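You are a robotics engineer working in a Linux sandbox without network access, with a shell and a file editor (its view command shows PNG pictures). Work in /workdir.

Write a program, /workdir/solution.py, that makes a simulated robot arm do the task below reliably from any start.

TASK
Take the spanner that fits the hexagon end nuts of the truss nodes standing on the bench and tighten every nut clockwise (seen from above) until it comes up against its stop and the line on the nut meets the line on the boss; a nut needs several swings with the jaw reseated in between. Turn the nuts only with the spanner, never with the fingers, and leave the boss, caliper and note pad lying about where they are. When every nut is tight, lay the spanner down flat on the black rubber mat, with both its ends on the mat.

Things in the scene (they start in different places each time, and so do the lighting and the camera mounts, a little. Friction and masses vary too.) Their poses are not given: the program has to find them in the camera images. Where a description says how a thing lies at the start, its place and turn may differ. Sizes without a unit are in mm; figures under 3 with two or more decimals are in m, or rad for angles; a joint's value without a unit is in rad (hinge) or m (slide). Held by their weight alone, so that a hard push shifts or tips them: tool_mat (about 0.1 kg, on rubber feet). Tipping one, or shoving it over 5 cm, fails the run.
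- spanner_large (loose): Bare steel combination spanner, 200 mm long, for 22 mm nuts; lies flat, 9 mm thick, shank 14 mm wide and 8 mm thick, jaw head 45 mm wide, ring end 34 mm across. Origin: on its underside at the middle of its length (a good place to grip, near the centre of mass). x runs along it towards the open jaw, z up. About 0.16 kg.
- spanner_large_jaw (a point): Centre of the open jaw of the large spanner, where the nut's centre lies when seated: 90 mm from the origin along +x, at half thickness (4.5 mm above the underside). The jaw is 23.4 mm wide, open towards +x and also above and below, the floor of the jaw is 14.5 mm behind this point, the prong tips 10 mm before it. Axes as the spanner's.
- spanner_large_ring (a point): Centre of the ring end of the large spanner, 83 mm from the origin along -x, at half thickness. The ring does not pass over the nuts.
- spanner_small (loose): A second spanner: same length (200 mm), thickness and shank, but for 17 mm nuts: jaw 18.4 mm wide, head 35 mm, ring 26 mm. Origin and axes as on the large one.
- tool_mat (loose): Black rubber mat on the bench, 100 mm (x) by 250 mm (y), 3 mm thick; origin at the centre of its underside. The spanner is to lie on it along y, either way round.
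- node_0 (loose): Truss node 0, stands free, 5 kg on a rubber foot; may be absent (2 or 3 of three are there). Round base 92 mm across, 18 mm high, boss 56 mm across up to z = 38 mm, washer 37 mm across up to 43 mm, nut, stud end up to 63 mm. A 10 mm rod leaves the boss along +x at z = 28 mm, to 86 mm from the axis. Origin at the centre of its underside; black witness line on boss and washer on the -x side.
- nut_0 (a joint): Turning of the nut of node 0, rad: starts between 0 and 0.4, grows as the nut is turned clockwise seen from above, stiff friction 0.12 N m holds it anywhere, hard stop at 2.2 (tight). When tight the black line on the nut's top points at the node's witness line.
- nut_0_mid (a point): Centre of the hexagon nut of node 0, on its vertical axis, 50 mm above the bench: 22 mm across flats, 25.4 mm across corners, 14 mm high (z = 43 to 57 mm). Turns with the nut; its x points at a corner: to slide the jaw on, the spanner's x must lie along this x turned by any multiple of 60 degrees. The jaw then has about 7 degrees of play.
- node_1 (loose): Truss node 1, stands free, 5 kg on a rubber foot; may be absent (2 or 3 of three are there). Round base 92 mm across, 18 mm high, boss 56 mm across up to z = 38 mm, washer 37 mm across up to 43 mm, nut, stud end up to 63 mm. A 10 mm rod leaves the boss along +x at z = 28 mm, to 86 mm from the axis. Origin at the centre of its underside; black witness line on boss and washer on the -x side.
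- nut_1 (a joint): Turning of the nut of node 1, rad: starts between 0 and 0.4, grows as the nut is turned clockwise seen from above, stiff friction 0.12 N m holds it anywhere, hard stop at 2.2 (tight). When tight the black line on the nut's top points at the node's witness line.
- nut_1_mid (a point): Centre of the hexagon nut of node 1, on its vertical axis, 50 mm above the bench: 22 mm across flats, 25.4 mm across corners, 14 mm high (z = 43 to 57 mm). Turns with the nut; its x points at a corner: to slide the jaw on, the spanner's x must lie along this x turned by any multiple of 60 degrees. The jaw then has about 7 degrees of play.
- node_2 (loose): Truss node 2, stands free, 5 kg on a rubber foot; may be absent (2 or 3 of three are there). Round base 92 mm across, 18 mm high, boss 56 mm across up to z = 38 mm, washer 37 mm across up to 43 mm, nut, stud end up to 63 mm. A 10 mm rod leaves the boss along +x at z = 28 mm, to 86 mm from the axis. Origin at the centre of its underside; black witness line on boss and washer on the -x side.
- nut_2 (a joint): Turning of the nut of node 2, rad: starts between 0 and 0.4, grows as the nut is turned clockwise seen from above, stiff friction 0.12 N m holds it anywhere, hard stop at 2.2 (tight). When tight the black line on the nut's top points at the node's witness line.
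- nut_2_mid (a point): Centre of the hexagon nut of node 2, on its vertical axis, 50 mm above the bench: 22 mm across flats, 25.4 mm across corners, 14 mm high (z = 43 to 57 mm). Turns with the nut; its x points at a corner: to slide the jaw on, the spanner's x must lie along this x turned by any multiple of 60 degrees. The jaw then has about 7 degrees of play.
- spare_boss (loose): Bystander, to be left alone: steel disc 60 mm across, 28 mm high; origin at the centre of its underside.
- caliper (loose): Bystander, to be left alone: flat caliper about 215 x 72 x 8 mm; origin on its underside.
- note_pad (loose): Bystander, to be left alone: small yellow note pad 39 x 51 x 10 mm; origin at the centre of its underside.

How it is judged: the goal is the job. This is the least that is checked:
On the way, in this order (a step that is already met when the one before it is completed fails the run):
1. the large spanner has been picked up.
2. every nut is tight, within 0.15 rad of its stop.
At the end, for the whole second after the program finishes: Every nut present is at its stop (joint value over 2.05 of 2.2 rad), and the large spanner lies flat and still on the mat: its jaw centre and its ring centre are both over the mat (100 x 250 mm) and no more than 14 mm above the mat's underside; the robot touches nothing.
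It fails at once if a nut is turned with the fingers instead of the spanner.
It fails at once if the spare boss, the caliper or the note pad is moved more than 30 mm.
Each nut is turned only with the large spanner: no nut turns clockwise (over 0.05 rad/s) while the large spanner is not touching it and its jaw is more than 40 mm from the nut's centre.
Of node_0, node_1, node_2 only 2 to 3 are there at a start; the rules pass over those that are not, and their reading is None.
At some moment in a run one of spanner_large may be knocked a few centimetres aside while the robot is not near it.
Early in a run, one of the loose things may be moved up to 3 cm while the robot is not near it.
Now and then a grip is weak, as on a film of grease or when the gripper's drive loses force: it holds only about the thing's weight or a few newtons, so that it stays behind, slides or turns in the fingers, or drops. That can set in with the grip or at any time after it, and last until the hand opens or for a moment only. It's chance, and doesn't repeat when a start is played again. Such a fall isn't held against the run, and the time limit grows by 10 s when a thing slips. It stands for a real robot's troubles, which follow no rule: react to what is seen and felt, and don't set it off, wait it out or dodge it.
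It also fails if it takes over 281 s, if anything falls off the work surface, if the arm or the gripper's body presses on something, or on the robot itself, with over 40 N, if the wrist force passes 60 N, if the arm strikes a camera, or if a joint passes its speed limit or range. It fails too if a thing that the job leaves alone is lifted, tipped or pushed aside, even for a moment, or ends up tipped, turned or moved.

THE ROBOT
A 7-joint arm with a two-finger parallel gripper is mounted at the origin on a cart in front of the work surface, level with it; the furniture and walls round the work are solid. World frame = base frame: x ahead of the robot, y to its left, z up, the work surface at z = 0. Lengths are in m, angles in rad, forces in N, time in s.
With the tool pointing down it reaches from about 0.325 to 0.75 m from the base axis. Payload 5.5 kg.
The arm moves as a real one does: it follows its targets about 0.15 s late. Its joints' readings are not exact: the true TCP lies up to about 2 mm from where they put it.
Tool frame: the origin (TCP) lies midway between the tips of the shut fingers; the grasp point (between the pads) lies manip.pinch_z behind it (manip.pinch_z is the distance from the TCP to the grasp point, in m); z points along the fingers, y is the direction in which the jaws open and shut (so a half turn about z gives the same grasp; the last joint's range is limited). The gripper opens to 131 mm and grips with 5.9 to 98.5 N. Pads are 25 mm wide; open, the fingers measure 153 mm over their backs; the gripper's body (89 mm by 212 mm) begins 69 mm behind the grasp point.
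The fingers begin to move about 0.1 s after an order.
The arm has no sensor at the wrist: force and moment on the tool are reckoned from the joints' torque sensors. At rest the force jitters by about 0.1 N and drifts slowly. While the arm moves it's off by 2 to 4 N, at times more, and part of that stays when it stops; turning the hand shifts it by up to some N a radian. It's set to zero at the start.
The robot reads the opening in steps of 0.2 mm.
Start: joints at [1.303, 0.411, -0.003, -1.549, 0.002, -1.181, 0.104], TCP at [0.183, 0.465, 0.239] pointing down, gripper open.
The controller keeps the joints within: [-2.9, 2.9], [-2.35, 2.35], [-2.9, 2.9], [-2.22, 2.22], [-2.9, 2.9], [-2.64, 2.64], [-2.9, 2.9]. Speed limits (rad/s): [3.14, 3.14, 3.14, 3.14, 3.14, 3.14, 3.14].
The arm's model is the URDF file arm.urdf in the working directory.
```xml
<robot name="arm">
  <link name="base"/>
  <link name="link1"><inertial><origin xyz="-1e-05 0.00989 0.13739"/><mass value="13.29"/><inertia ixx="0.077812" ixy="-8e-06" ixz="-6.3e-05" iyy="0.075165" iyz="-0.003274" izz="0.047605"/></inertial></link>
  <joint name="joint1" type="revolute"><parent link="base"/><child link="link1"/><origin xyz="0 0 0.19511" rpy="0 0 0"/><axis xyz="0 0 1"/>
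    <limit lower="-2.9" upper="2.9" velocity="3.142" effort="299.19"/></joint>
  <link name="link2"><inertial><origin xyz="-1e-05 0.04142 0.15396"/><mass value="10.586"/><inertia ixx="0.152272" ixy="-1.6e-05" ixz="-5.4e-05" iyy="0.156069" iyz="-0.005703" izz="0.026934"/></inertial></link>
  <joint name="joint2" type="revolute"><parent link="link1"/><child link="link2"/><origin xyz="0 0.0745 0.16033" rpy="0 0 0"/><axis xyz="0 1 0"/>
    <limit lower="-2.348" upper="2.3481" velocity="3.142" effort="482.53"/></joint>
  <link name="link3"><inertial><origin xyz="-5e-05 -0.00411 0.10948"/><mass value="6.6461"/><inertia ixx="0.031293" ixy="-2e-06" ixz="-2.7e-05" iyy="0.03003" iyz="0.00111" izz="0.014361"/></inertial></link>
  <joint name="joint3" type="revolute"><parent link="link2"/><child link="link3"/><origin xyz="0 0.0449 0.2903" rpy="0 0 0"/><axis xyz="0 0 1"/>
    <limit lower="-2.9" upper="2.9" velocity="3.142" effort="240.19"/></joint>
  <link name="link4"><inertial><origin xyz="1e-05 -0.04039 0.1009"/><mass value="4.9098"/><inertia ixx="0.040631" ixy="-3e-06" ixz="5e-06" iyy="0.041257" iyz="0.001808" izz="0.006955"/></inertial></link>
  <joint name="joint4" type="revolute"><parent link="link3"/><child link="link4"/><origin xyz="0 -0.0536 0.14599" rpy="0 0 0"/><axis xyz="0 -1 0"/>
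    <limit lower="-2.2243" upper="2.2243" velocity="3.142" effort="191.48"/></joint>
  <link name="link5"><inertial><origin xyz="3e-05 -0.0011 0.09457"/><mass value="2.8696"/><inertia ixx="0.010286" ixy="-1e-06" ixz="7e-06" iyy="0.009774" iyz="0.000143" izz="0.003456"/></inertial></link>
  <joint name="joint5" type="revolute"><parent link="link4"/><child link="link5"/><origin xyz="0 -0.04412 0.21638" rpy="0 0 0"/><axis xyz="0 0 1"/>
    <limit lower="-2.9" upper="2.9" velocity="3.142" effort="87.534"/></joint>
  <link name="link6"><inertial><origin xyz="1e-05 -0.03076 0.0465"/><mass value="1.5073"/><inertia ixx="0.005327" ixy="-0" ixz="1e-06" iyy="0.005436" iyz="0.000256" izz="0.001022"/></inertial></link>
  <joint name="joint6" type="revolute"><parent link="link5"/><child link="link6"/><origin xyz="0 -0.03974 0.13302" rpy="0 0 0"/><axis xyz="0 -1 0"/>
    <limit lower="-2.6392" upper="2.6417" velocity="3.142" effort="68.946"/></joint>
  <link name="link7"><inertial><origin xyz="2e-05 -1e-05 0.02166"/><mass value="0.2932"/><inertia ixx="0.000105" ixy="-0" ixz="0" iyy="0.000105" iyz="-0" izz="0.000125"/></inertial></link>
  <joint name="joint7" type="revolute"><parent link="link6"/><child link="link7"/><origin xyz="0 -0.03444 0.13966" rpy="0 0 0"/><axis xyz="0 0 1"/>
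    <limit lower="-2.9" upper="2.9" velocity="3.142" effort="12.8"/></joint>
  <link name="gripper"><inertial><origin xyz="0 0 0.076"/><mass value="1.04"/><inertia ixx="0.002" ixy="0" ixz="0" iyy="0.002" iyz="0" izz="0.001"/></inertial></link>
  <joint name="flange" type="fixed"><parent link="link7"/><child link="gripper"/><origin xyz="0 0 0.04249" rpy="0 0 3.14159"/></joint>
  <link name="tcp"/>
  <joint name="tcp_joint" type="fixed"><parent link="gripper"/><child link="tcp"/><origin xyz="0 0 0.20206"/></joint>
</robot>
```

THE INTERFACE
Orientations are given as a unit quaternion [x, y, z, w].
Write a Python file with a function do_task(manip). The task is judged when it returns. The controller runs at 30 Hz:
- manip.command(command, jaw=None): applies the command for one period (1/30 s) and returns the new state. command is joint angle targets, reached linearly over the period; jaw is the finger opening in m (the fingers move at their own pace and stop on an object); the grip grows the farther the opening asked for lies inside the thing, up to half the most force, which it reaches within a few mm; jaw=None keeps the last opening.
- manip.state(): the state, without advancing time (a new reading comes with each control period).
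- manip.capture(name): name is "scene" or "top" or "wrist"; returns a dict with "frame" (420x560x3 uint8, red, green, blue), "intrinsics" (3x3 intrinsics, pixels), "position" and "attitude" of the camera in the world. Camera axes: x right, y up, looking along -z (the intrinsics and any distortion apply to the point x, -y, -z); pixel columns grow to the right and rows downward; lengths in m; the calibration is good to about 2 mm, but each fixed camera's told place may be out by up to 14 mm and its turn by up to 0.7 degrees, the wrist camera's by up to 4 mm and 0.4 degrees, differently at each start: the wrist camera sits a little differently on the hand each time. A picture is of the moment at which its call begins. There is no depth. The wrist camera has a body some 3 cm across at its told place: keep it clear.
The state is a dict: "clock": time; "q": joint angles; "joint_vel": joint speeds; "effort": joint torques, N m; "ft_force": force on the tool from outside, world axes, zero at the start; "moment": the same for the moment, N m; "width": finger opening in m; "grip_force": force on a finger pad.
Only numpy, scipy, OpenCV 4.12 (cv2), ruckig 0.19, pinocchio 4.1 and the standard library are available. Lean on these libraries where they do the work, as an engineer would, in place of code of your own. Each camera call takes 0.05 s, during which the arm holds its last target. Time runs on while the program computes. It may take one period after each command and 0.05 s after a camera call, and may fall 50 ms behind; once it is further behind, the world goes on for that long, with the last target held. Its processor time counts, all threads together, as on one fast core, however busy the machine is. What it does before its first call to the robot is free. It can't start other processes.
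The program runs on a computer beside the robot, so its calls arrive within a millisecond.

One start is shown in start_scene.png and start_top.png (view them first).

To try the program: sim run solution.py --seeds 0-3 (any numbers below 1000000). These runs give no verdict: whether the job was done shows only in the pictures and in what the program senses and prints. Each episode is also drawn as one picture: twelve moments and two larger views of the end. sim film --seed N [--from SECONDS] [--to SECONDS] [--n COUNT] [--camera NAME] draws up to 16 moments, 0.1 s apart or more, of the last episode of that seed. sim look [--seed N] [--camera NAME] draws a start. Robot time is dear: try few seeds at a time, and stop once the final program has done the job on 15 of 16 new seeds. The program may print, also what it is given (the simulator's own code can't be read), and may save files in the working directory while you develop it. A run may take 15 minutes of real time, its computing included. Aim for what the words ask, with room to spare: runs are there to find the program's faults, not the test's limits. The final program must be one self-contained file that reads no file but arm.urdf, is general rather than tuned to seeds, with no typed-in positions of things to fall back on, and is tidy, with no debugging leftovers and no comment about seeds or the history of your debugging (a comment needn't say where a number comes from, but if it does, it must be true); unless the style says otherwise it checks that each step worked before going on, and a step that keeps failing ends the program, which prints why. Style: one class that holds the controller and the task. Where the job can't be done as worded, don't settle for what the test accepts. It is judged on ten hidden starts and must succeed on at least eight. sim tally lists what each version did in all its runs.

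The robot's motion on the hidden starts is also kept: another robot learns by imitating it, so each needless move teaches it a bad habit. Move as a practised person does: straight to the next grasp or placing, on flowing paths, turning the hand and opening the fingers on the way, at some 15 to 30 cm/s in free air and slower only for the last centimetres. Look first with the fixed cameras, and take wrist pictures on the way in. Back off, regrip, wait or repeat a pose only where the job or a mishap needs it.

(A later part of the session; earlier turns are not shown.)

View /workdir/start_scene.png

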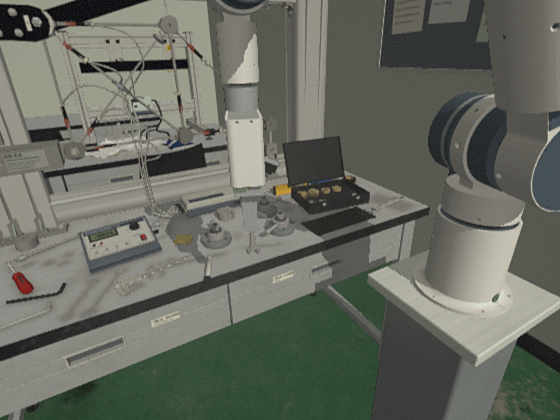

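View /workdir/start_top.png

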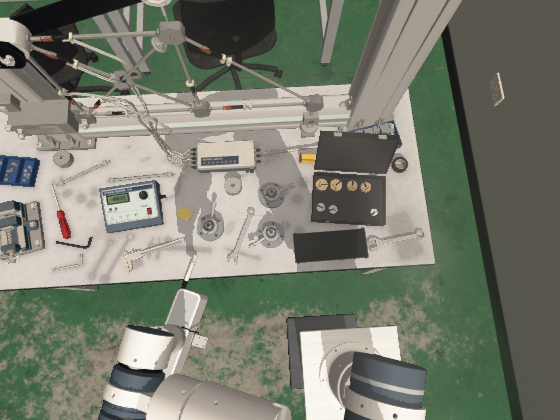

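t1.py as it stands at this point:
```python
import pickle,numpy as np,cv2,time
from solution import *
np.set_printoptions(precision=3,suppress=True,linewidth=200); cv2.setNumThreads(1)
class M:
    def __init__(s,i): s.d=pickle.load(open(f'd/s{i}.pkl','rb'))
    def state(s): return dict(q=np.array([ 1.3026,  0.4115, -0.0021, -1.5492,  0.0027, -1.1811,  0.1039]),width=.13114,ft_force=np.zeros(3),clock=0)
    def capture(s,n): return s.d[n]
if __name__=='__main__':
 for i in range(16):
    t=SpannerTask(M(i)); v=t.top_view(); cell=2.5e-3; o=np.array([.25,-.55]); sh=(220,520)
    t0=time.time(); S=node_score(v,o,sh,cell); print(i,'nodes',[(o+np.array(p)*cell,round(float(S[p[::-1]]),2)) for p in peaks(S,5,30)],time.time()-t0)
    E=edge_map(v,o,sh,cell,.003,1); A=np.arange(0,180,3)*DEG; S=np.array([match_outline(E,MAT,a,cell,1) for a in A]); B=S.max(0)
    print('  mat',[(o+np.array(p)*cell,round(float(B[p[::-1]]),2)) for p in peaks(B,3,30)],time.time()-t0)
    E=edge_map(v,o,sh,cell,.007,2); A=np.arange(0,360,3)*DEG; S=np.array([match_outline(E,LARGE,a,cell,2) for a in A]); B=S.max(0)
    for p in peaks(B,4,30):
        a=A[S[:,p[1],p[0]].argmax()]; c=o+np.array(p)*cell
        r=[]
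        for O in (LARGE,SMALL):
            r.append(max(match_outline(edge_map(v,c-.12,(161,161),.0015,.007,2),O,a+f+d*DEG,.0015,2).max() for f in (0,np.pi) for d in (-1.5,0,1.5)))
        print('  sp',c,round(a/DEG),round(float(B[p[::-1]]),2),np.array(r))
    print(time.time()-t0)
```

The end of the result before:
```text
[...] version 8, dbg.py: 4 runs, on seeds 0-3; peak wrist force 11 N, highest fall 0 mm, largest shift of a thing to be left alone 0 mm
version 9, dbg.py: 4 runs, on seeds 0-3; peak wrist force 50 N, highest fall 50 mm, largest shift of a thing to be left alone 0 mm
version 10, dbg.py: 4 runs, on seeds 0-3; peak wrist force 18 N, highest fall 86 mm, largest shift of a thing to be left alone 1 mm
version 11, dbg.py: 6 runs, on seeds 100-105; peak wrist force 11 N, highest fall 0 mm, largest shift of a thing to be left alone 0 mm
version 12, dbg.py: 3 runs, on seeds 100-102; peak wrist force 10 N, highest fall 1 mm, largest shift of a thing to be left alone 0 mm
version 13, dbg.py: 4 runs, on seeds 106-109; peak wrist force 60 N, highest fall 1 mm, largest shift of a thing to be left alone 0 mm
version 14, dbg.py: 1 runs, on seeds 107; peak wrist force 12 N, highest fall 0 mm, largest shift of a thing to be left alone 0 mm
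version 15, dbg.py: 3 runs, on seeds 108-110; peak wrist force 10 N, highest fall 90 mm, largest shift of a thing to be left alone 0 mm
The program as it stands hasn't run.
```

```bash
cd /workdir && sed -n 692,802p solution.py; cat pl.py pv.py; python pl.py 4138 7 30
```

View /workdir/m.png

```text
            node.sure = True
        return True

    def check_grip(self, view):
        """Make sure that the spanner still sits in the fingers as it was taken."""
        pose, share = fit_spanner([view.in_hand], self.held, (4 * MM, MM, DEG, 0, 2 * DEG))
        shift = np.abs(pose - self.held)
        if share < 0.35 or shift[0] > 2 * MM or shift[2] > 1.5 * DEG or shift[4] > 3 * DEG:
            self.loose = True
            raise RuntimeError("the spanner has shifted in the fingers")
        self.held[:3] += 0.5 * (pose - self.held)[:3]

    # ---------------------------------------------------------------------------------- planning

    def jaw(self):
        return np.r_[self.held[:2] + JAW_X * unit(self.held[2]), SPANNER_TOP / 2 - GRASP_Z]

    def nut_pose(self, node, yaw, back=0.0, z=WORK_Z):
        """The pose with the spanner pointing at a nut along yaw, its jaw drawn back by so much."""
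        return pose_with(self.jaw(), np.r_[self.place(node) - back * unit(yaw), z],
                         yaw - self.held[2], RAKE)

    def remaining(self, node):
        """Clockwise turn that a nut has left to its stop."""
        return np.clip(wrap(node.line - node.witness), 0, NUT_TRAVEL[1])

    def clearance(self, node, yaws):
        """Room round the spanner and the fingers, seated or drawn back, for each direction."""
        grid = survey_grid(2.5 * MM)
        behind, radii = np.vstack([HANDLE, HANDLE + (STANDOFF, 0)]).T
        discs = self.place(node) - unit(yaws)[:, None] * behind[:, None]
        room = cv2.remap(self.clutter, np.float32((discs - self.offset() - grid.origin) / grid.cell),
                         None, cv2.INTER_LINEAR, borderMode=cv2.BORDER_REPLICATE) - radii
        headroom = WORK_Z - SPANNER_TOP / 2 + np.tile(HANDLE[:, 0], 2) * np.sin(RAKE) - STUD_TOP
        for other in self.nodes:
            if other is not node:
                beside = np.linalg.norm(discs - self.place(other), axis=2) - NUT_CORNER / 2 - radii
                room = np.minimum(room, np.maximum(beside, headroom))
        return room.min(1)

    def plan_swing(self, node):
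        """Direction in which to seat the jaw, how far to turn the nut, and whether that ends it.

        The rest of the turn is split into as few swings as fit into a free sector on the robot's
        side of the nut.
        """
        radial, now = bearing(self.place(node)), self.goal[YAW]
        yaws = radial + np.arange(-110, 111) * DEG
        room = self.clearance(node, yaws)
        left = self.remaining(node)
        seats = radial + wrap(node.line - LINE_OFFSET - radial, FLAT) + np.arange(-1, 2) * FLAT
        plans = [(left, 1)] if left < LONGEST_TURN else []
        plans += [(first, count) for first in np.arange(20, 71, 10) * DEG for count in (2, 3)
                  if 10 * DEG < left - first - (count - 2) * FLAT < LONGEST_TURN]
        options = []
        for seat in seats:
            for first, count in plans:
                ends = [seat, seat - first - LEAD, seat + (count - 1) * FLAT - left - LEAD - PRESS]
                ends += [seat - first + FLAT] * (count > 1)
                low, high = (int(round((f(ends) - yaws[0]) / DEG)) for f in (min, max))
                if low >= 0 and high < len(yaws):
                    least = room[low:high + 1].min()
                    merit = (min(least, 0.006) + 0.2 * min(least, 0.025) - 0.006 * count
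                             - 0.001 * abs(seat - now) - 0.002 * abs(first - left / count)
                             - 0.003 * (yaws[(low + high) // 2] - radial) ** 2)
                    options.append((merit, seat, first, count == 1))
        return max(options)[1:]

    def node_order(self):
        """The loose nuts in the order of the shortest way from here to the mat."""
        def length(order):
            places = [self.goal[:2], *(self.place(node) for node in order), self.mat[:2]]
            return np.linalg.norm(np.diff(places, axis=0), axis=1).sum()

        return min(permutations(node for node in self.nodes if not node.tight), key=length)

    # ------------------------------------------------------------------------------------- steps

    def find_spanner(self):
        """Come over the spanner and measure its pose with the wrist camera; returns the view."""
        if self.spanner is None:
            self.travel(self.home)
            self.follow()
            self.dwell(0.2)
            self.spanner = self.spot_spanner(self.view("top"))
        if np.linalg.norm(self.goal[:2] - self.spanner[:2]) < 0.03 and self.goal[Z] < 0.02:
            view = self.view("wrist")
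            pose, match = self.locate_spanner(view, 0.03, 3 * DEG, SPANNER_TOP)
            if match > CERTAIN and np.linalg.norm(pose[:2] - self.goal[:2]) < 0.012:
                self.spanner, self.dropped = pose, False
                return view
        if self.dropped:
            over = np.r_[self.spanner[:2] - 0.04 * unit(self.spanner[2]), LOOK_Z + 0.03]
            searches = [(0.12, sweep, z) for sweep in (45 * DEG, np.pi)
                        for z in (SPANNER_TOP, 0.018, 0.03, 0.042, 0.054)]
        else:
            over = np.r_[self.spanner[:2], LOOK_Z]
            searches = [(distance, sweep, SPANNER_TOP)
                        for distance, sweep in ((0.05, 3 * DEG), (0.08, 30 * DEG), (0.12, np.pi))]
        self.travel(np.r_[over, self.spanner[2], 0])
        self.follow(lead=0.25)
        pose, match = None, 0
        for limits in searches:
            view = self.view("wrist")
            pose, match = max((pose, match), self.locate_spanner(view, *limits), key=lambda fit: fit[1])
            as_expected = not self.dropped and match > LIKELY and np.all(
                np.abs(pose - self.spanner)[:3] < (0.03, 0.03, 4 * DEG))
            if match > CERTAIN or as_expected:
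                break
            self.follow()
        if match < LIKELY:
import sys,pickle,numpy as np,cv2
from t1 import *
t=SpannerTask(M(0)); L=pickle.load(open(f'd/r{sys.argv[1]}.pkl','rb')); a,b=(float(sys.argv[2]),float(sys.argv[3])) if len(sys.argv)>2 else (0,999)
T=[x for x in L['ticks'] if a<=x[0]['clock']<=b]; c=np.array([x[0]['clock'] for x in T]); H=np.array([t.hand_frame(x[0]['q']) for x in T])
F=np.einsum('nji,nj->ni',H[:,:3,:3],np.array([x[0]['ft_force'] for x in T])); g=lambda k:np.array([x[0][k] for x in T])
v=np.linalg.norm(np.gradient(H[:,:3,3],c,axis=0),axis=1)
rows=[];h,w=170,1700
for lab,ys in [('F hand xyz',F.T),('mz, effort7',[g('moment')[:,2],g('effort')[:,6]]),('yaw',[np.unwrap(np.arctan2(H[:,1,0],H[:,0,0]))/DEG]),('z',[H[:,2,3]/MM]),('speed',[v]),('width',[np.minimum(g('width'),.02)/MM]),('grip',[g('grip_force')]),('dt',[np.diff(c,prepend=c[0]).clip(0,.3)])]:
    im=np.full((h,w,3),255,np.uint8); ys=np.array(ys); lo,hi=ys.min(),ys.max()+1e-9
    for s in range(int(c[0])+1,int(c[-1])+1): x=int((s-c[0])/np.ptp(c)*w); cv2.line(im,(x,0),(x,h),(230,230,230)); cv2.putText(im,str(s),(x,h-3),0,.35,(99,99,99))
    if lo<0<hi: y0=int(h-5+lo/(hi-lo)*(h-10)); cv2.line(im,(0,y0),(w,y0),(200,200,200))
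    for y,k in zip(ys,[(0,0,255),(0,150,0),(255,0,0)]): cv2.polylines(im,[np.c_[(c-c[0])/np.ptp(c)*w,h-5-(y-lo)/(hi-lo)*(h-10)].astype(np.int32)],False,k)
    cv2.putText(im,f'{lab} [{lo:.4g},{hi:.4g}]',(5,15),0,.5,(0,0,0)); im[-1]=0; rows.append(im)
cv2.imwrite('m.png',np.vstack(rows))
import sys,pickle,numpy as np,cv2
L=pickle.load(open(f'd/r{sys.argv[1]}.pkl','rb')); idx=list(map(int,sys.argv[3:])); z=sys.argv[2]=='z'
ims=[L['pics'][i][2]['frame'][...,::-1] for i in idx]
ims=[cv2.resize(f[:150,160:360],None,fx=2.8,fy=2.8,interpolation=cv2.INTER_CUBIC) if z else f for f in ims]
while len(ims)%3: ims.append(ims[0]*0)
cv2.imwrite('m2.png',np.vstack([np.hstack(ims[i:i+3]) for i in range(0,len(ims),3)]))
```

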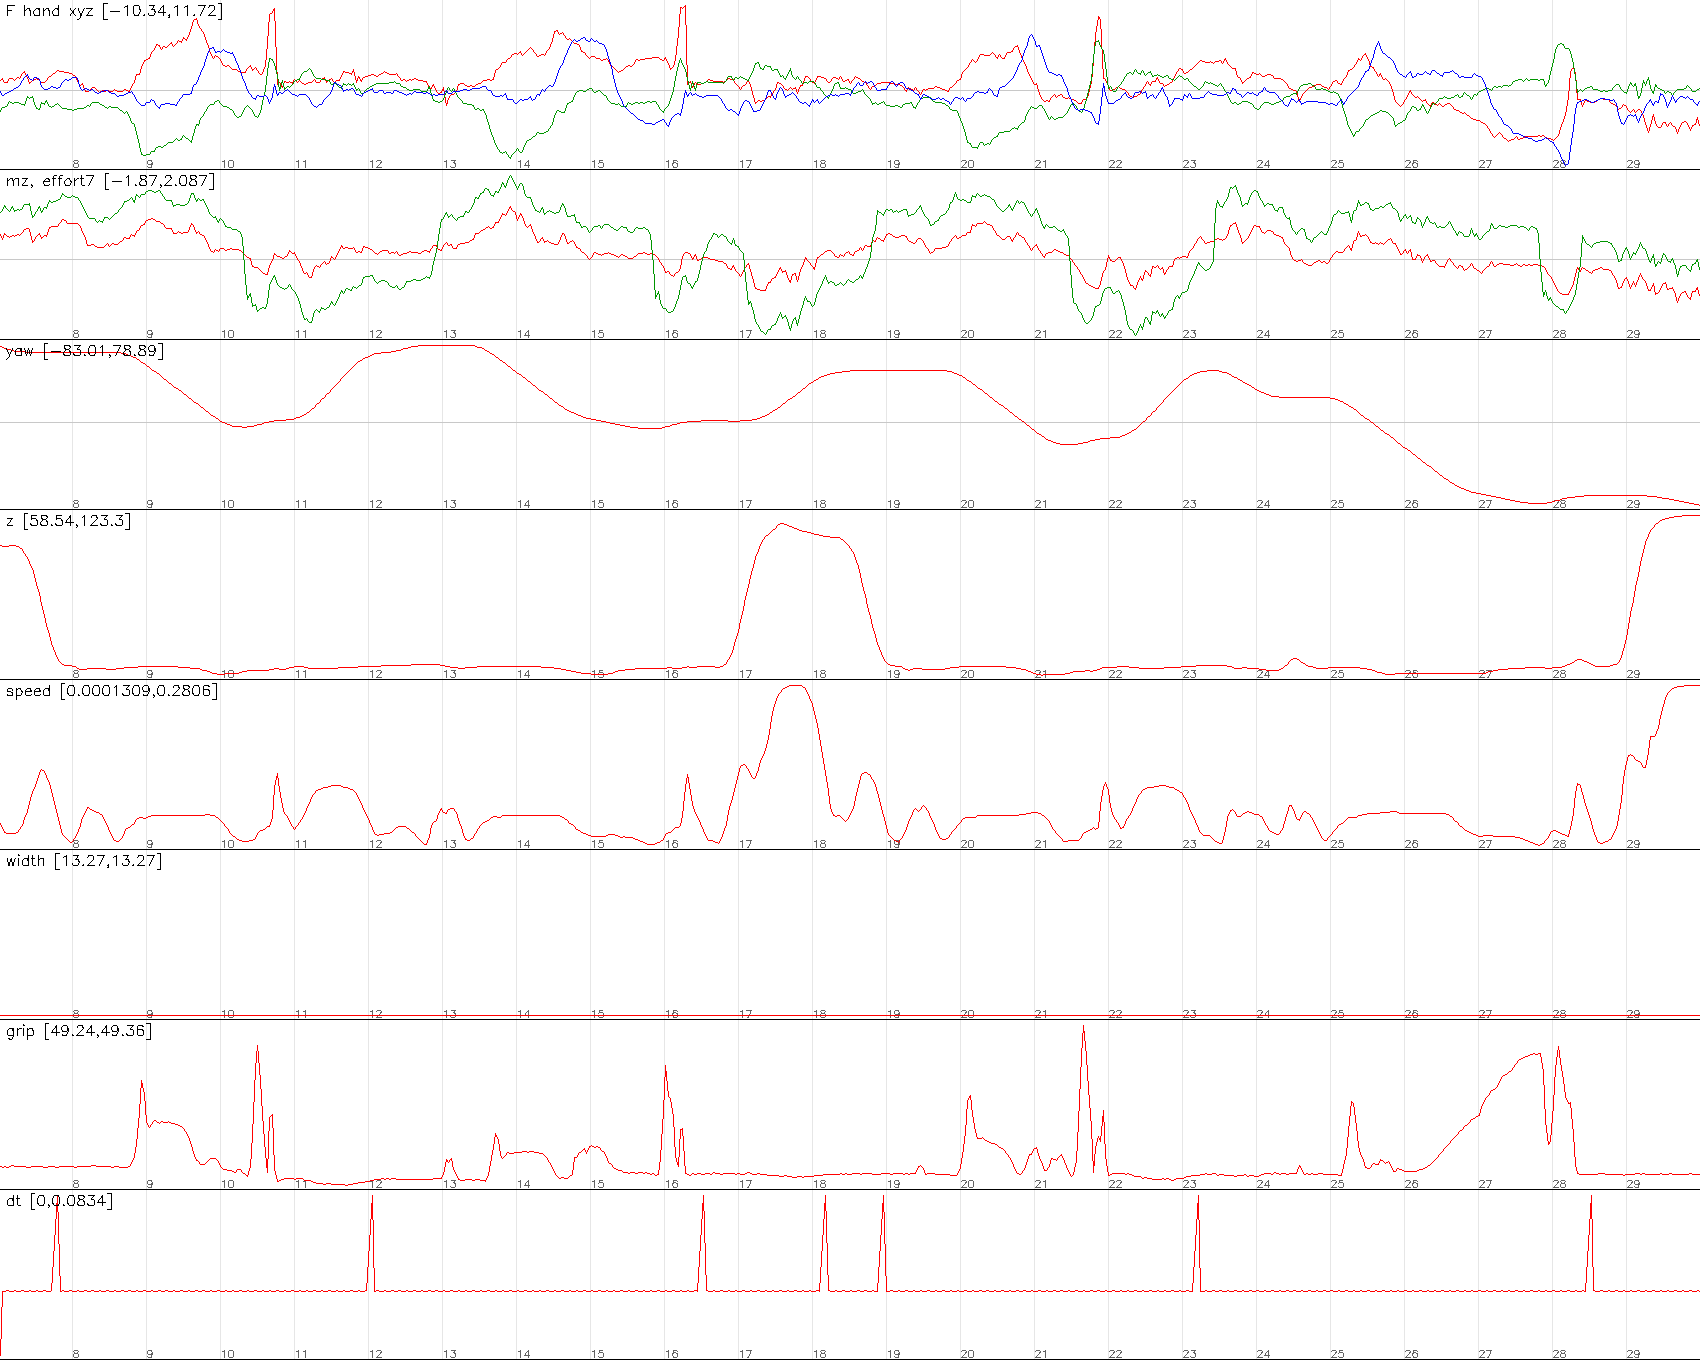

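```bash
cd /workdir && ls -t d/*.txt | head -20; for f in $(ls -t d/*.txt | head -12); do echo $f; grep -m1 -A1 -B1 approach $f | head -1; grep read_nut $f | sed 's/.*read_nut (//; s/, .witness.*//; s/, .left., /:/' | tr '\n' ' '; echo; done; python pv.py 4138 f 6 7 8 10 11 12
```

View /workdir/m2.png

```text
d/r5078.txt
d/r3442.txt
d/r8062.txt
d/r4138.txt
d/r5078.txt
  6.10     fit_spanner (array([-0.54, -0.59,  0.46,  7.68,  0.  ]), 0.7)
1:108.8 1:108.6 0:120.3  14.38    read_nut False 2:110.7 2:110.4 2:51.9 2:0.5 0:120.5 0:120.6 0:61.6 0:0.0 1:68.9 1:68.3 1:0.2 
d/r3442.txt
  6.22     fit_spanner (array([ 0.12, -0.05, -0.09,  7.68,  0.  ]), 0.69)
0:122.1 0:122.2 0:122.4 0:65.1 0:65.2 0:0.0 1:115.4 1:115.8 1:69.4 1:0.0 
d/r8062.txt
  6.12     fit_spanner (array([-0.02, -0.08,  0.22,  7.67,  0.  ]), 0.63)
1:113.9 1:113.8  14.32    read_nut False 1:65.8 1:65.6 1:0.0 0:110.0 0:110.0 0:51.0 0:0.0 
d/r4138.txt
  5.28     fit_spanner (array([-35.21,   0.24,  -0.07,   7.71,   0.  ]), 0.65)
0:114.4 1:112.2 0:114.4 0:114.0 0:62.8 0:1.5 1:113.0 1:113.1 1:85.4 1:2.7
```

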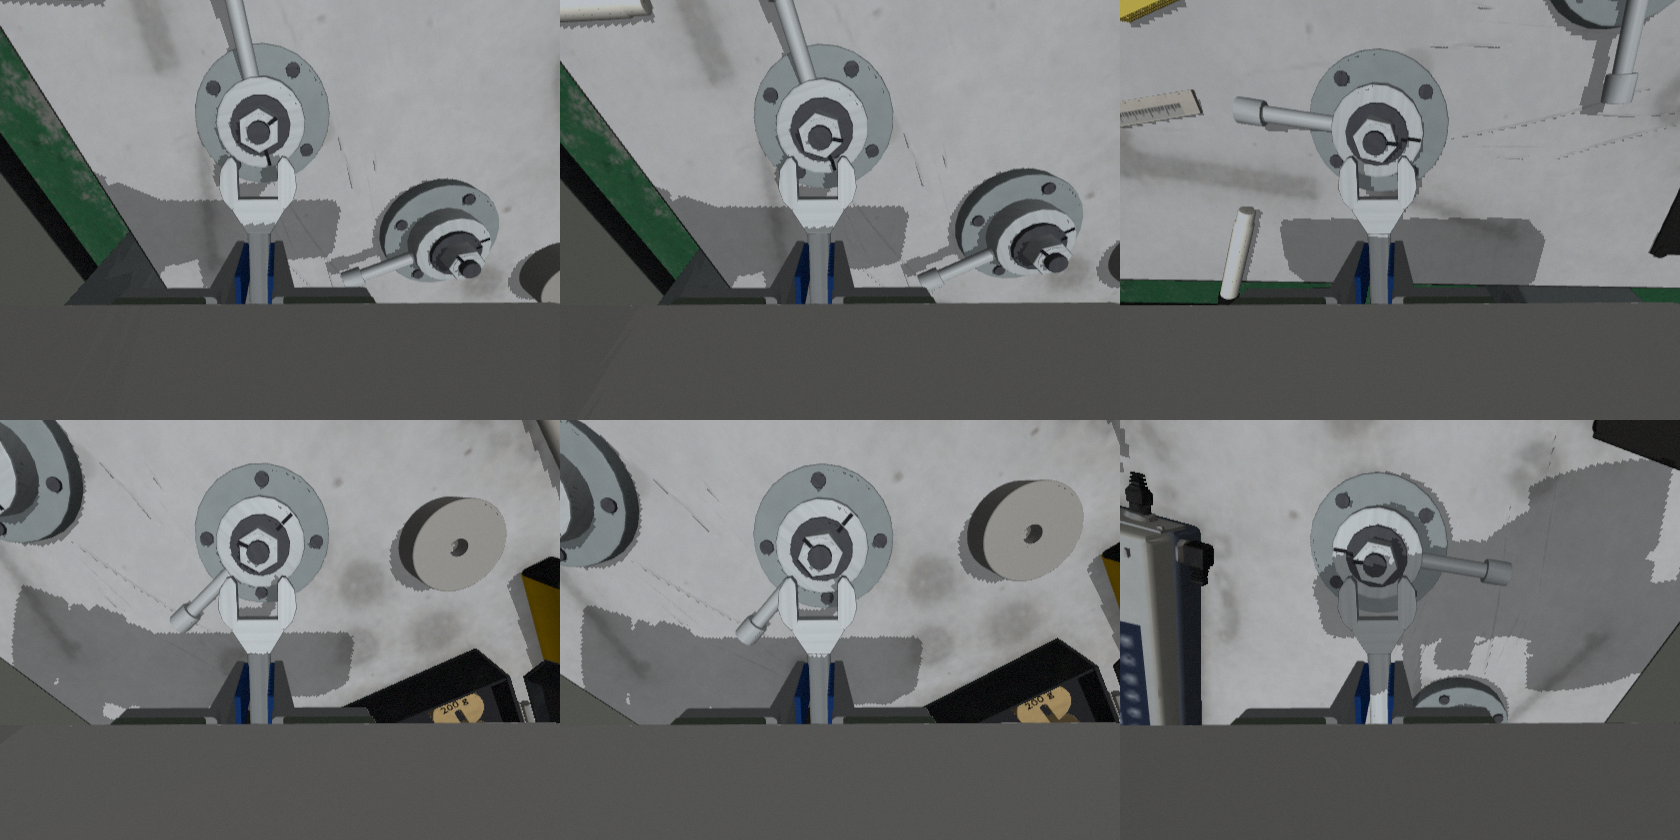

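```bash
cd /workdir && cat > pj.py <<'E'
import sys,pickle,numpy as np,cv2
from t1 import *
t=SpannerTask(M(0)); L=pickle.load(open(f'd/r{sys.argv[1]}.pkl','rb')); a,b=float(sys.argv[2]),float(sys.argv[3]); 
held=[p[3] for p in L['pics'] if p[1]['clock']<a+1 and p[3] is not None][-1]; t.held=held; J=t.jaw()
for st,pose,q in [x for x in L['ticks'] if a<=x[0]['clock']<=b][::3]:
    H=t.hand_frame(st['q']); j=H[:3,:3]@J+H[:3,3]; jc=in_world(J,pose); yaw=bearing(H[:2,0])
    e=np.r_[turn((j-jc)[:2],-yaw),j[2]]/MM; F=np.array(st['ft_force']); F=np.r_[turn(F[:2],-yaw),F[2]]
    print(f"{st['clock']:.2f} yaw {yaw/DEG:6.1f} cmd {pose[3]/DEG:6.1f} jaw {j[0]/MM:6.1f} {j[1]/MM:6.1f} err {e[0]:5.1f} {e[1]:5.1f} z {e[2]:5.1f} tilt {-np.arcsin(H[2,0])/DEG:5.1f} roll {np.arcsin(H[2,1])/DEG:4.1f} F {F[0]:5.1f} {F[1]:5.1f} {F[2]:5.1f}")
E
python pj.py 4138 19 22.4; cat d/r3442.txt | tail -42
```

```text
19.00 yaw   53.3 cmd   53.1 jaw  576.7  238.7 err  -0.2   1.0 z  54.7 tilt  11.1 roll  0.1 F   1.0  -2.1  -0.1
19.10 yaw   53.2 cmd   53.2 jaw  577.4  238.9 err  -0.5   0.3 z  53.3 tilt  11.0 roll  0.1 F   1.1  -2.3   0.8
19.20 yaw   53.2 cmd   53.2 jaw  577.6  239.0 err  -4.7   0.2 z  52.9 tilt  11.0 roll  0.0 F   0.8  -2.3   0.9
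19.30 yaw   53.1 cmd   53.2 jaw  579.0  239.7 err  -9.2  -0.6 z  51.5 tilt  11.0 roll  0.1 F   0.3  -1.8   0.1
19.40 yaw   53.0 cmd   53.2 jaw  583.5  242.8 err -10.0  -2.4 z  52.1 tilt  11.0 roll -0.0 F   0.2  -2.6  -0.6
19.50 yaw   53.2 cmd   53.2 jaw  586.4  248.4 err  -8.6  -1.3 z  51.8 tilt  11.1 roll -0.0 F  -0.1  -1.0  -0.6
19.60 yaw   53.3 cmd   53.2 jaw  589.9  253.4 err  -4.1  -1.1 z  51.9 tilt  11.0 roll -0.1 F   0.0  -1.0  -1.2
19.70 yaw   53.3 cmd   52.7 jaw  591.2  256.5 err  -1.0  -0.3 z  51.8 tilt  11.0 roll -0.1 F   0.1  -1.7  -1.1
19.80 yaw   52.9 cmd   50.8 jaw  591.4  257.3 err  -0.2   0.1 z  52.0 tilt  11.0 roll -0.0 F  -0.4  -2.0  -1.3
19.90 yaw   51.3 cmd   46.7 jaw  591.5  257.5 err   0.0   0.0 z  52.5 tilt  11.0 roll -0.0 F   0.2  -2.9  -1.6
20.00 yaw   48.1 cmd   41.3 jaw  591.8  258.0 err   0.6   0.2 z  52.8 tilt  11.0 roll -0.1 F   1.2  -4.1  -1.5
20.10 yaw   43.5 cmd   35.5 jaw  592.4  258.7 err   1.5   0.3 z  53.0 tilt  10.9 roll -0.2 F   2.9  -7.3  -1.7
20.20 yaw   38.1 cmd   29.8 jaw  592.8  258.7 err   1.8   0.2 z  53.2 tilt  10.8 roll -0.3 F   3.6  -7.9  -1.0
20.30 yaw   32.5 cmd   24.1 jaw  592.9  258.5 err   1.7   0.2 z  53.3 tilt  10.8 roll -0.3 F   4.7  -7.3  -1.2
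20.40 yaw   26.8 cmd   18.4 jaw  592.9  258.3 err   1.6   0.1 z  53.2 tilt  10.8 roll -0.3 F   4.8  -7.5  -0.6
20.50 yaw   21.1 cmd   12.6 jaw  592.9  258.1 err   1.5   0.1 z  53.2 tilt  10.8 roll -0.3 F   4.2  -6.5  -1.7
20.60 yaw   15.3 cmd    6.9 jaw  592.8  257.9 err   1.3   0.1 z  53.0 tilt  10.8 roll -0.3 F   4.4  -5.7  -0.3
20.70 yaw    9.6 cmd    1.2 jaw  592.4  257.6 err   0.9   0.0 z  52.7 tilt  10.8 roll -0.3 F   5.5  -5.3   0.5
20.80 yaw    3.9 cmd   -4.5 jaw  591.6  257.3 err   0.1  -0.1 z  52.2 tilt  11.0 roll -0.3 F   5.8  -4.9   2.6
20.90 yaw   -1.8 cmd  -10.3 jaw  590.9  257.2 err  -0.6  -0.2 z  51.3 tilt  11.0 roll -0.3 F   4.2  -3.3   5.1
21.00 yaw   -7.5 cmd  -15.8 jaw  590.2  257.3 err  -1.3  -0.3 z  50.1 tilt  11.1 roll -0.4 F   2.1  -2.5   6.7
21.10 yaw  -13.0 cmd  -20.0 jaw  589.6  257.7 err  -1.9  -0.2 z  49.3 tilt  11.2 roll -0.4 F  -0.1  -2.1   5.5
21.20 yaw  -17.6 cmd  -22.2 jaw  590.0  258.0 err  -1.7   0.1 z  49.6 tilt  11.2 roll -0.4 F  -1.1  -4.0   2.8
21.30 yaw  -20.6 cmd  -22.8 jaw  590.3  258.1 err  -1.4   0.2 z  49.8 tilt  11.1 roll -0.4 F  -0.6  -3.9   2.1
21.40 yaw  -22.0 cmd  -22.3 jaw  590.2  258.1 err  -1.5   0.2 z  49.7 tilt  11.1 roll -0.3 F  -0.8  -3.7   1.5
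21.50 yaw  -22.2 cmd  -20.6 jaw  590.3  257.9 err  -1.3   0.0 z  50.4 tilt  11.1 roll -0.2 F  -1.5  -2.1  -1.1
21.60 yaw  -21.2 cmd  -18.0 jaw  590.5  258.2 err  -0.7   0.5 z  51.0 tilt  11.1 roll -0.1 F  -2.4  -2.8  -2.4
21.70 yaw  -19.3 cmd  -15.8 jaw  590.5  258.4 err   2.6   0.9 z  51.1 tilt  11.1 roll  0.1 F  -1.8  -1.3  -2.5
21.80 yaw  -17.2 cmd  -14.9 jaw  590.1  257.8 err   9.1   0.4 z  51.2 tilt  11.0 roll  0.2 F   3.3   4.5  -4.3
21.90 yaw  -15.9 cmd  -14.8 jaw  588.0  257.9 err  14.4  -0.2 z  52.4 tilt  10.7 roll  0.3 F   9.0   6.1  -4.6
22.00 yaw  -15.3 cmd  -14.3 jaw  577.8  259.8 err   8.9  -1.0 z  52.6 tilt  11.1 roll  0.0 F   0.1   0.2  -1.8
22.10 yaw  -14.7 cmd  -12.4 jaw  572.0  260.9 err   4.1  -0.6 z  52.7 tilt  11.1 roll  0.0 F  -0.1  -0.1  -1.6
22.20 yaw  -13.0 cmd   -8.2 jaw  569.1  262.5 err   0.9   2.0 z  53.0 tilt  11.1 roll  0.1 F  -0.1   1.4  -0.7
22.30 yaw   -9.6 cmd   -1.8 jaw  569.2  261.4 err   1.0   3.5 z  52.8 tilt  10.9 roll  0.2 F  -1.1   2.5  -1.0
22.40 yaw   -4.2 cmd    5.9 jaw  569.5  259.7 err   1.5   4.9 z  52.6 tilt  10.8 roll  0.2 F  -0.7   2.4  -0.2
 33.20    read_nut (0, 'left', 65.2, 'witness', -82.3, True)
 33.28     fit_spanner (array([ 0.05,  0.53, -0.44,  8.  ,  0.9 ]), 0.74)
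 33.28 seat
 36.42    swing (True, 'lead', 21.7)
 36.42 unseat
 37.22 pic 20 wrist
 37.22     fit_nut (array([469.92, 275.71]), -27.9, 0.94)
 37.22    read_nut (0, 'left', 0.0, 'witness', -81.8, True)
 37.30     fit_spanner (array([ 0.09, -0.12, -0.  ,  8.  ,  0.5 ]), 0.74)
 37.30 approach
 37.30    plan_swing (array([22.54, 50.  ]), False, 'room', 92)
 38.63 pic 21 wrist
 38.63     fit_spanner (array([-0.19,  0.48, -0.41,  8.  ,  0.69]), 0.71)
 38.72     search_nodes [0.52]
 38.75     fit_nut (array([551.34, 437.95]), 23.6, 0.98)
 38.75    read_nut (1, 'left', 115.4, 'witness', -85.8, True)
 38.75    plan_swing (array([23.59, 50.  ]), False, 'room', 90)
 39.42 pic 22 wrist
 39.42     fit_nut (array([551.24, 437.64]), 24.0, 0.98)
 39.42    read_nut (1, 'left', 115.8, 'witness', -85.8, True)
 39.50     fit_spanner (array([-0.14,  0.63, -0.53,  8.  ,  0.72]), 0.73)
 39.50 seat
 41.67    swing (False, 'lead', 15.6)
 41.67 unseat
 42.27    plan_swing (array([33.97, 65.85]), True, 'room', 67)
 43.53 pic 23 wrist
 43.53     fit_nut (array([551.19, 437.61]), -22.5, 0.96)
 43.53    read_nut (1, 'left', 69.4, 'witness', -85.9, True)
 43.62     fit_spanner (array([-0.  , -0.02, -0.08,  8.  ,  0.79]), 0.69)
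 43.62 seat
 47.08    swing (True, 'lead', 21.8)
 47.08 unseat
 47.88 pic 24 wrist
 47.88     fit_nut (array([551.6 , 437.12]), 28.3, 0.96)
 47.88    read_nut (1, 'left', 0.0, 'witness', -85.4, True)
 47.97     fit_spanner (array([ 0.12, -0.16,  0.02,  8.  ,  0.44]), 0.71)
 47.97 lay_on_mat
 50.33 pic 25 wrist
 50.42 set_down
 53.02 pic 26 wrist
 53.10     fit_spanner (array([423.66,  12.45, -93.74,  16.53,   0.  ]), 0.98)
 53.10    locate_spanner 0.75
```

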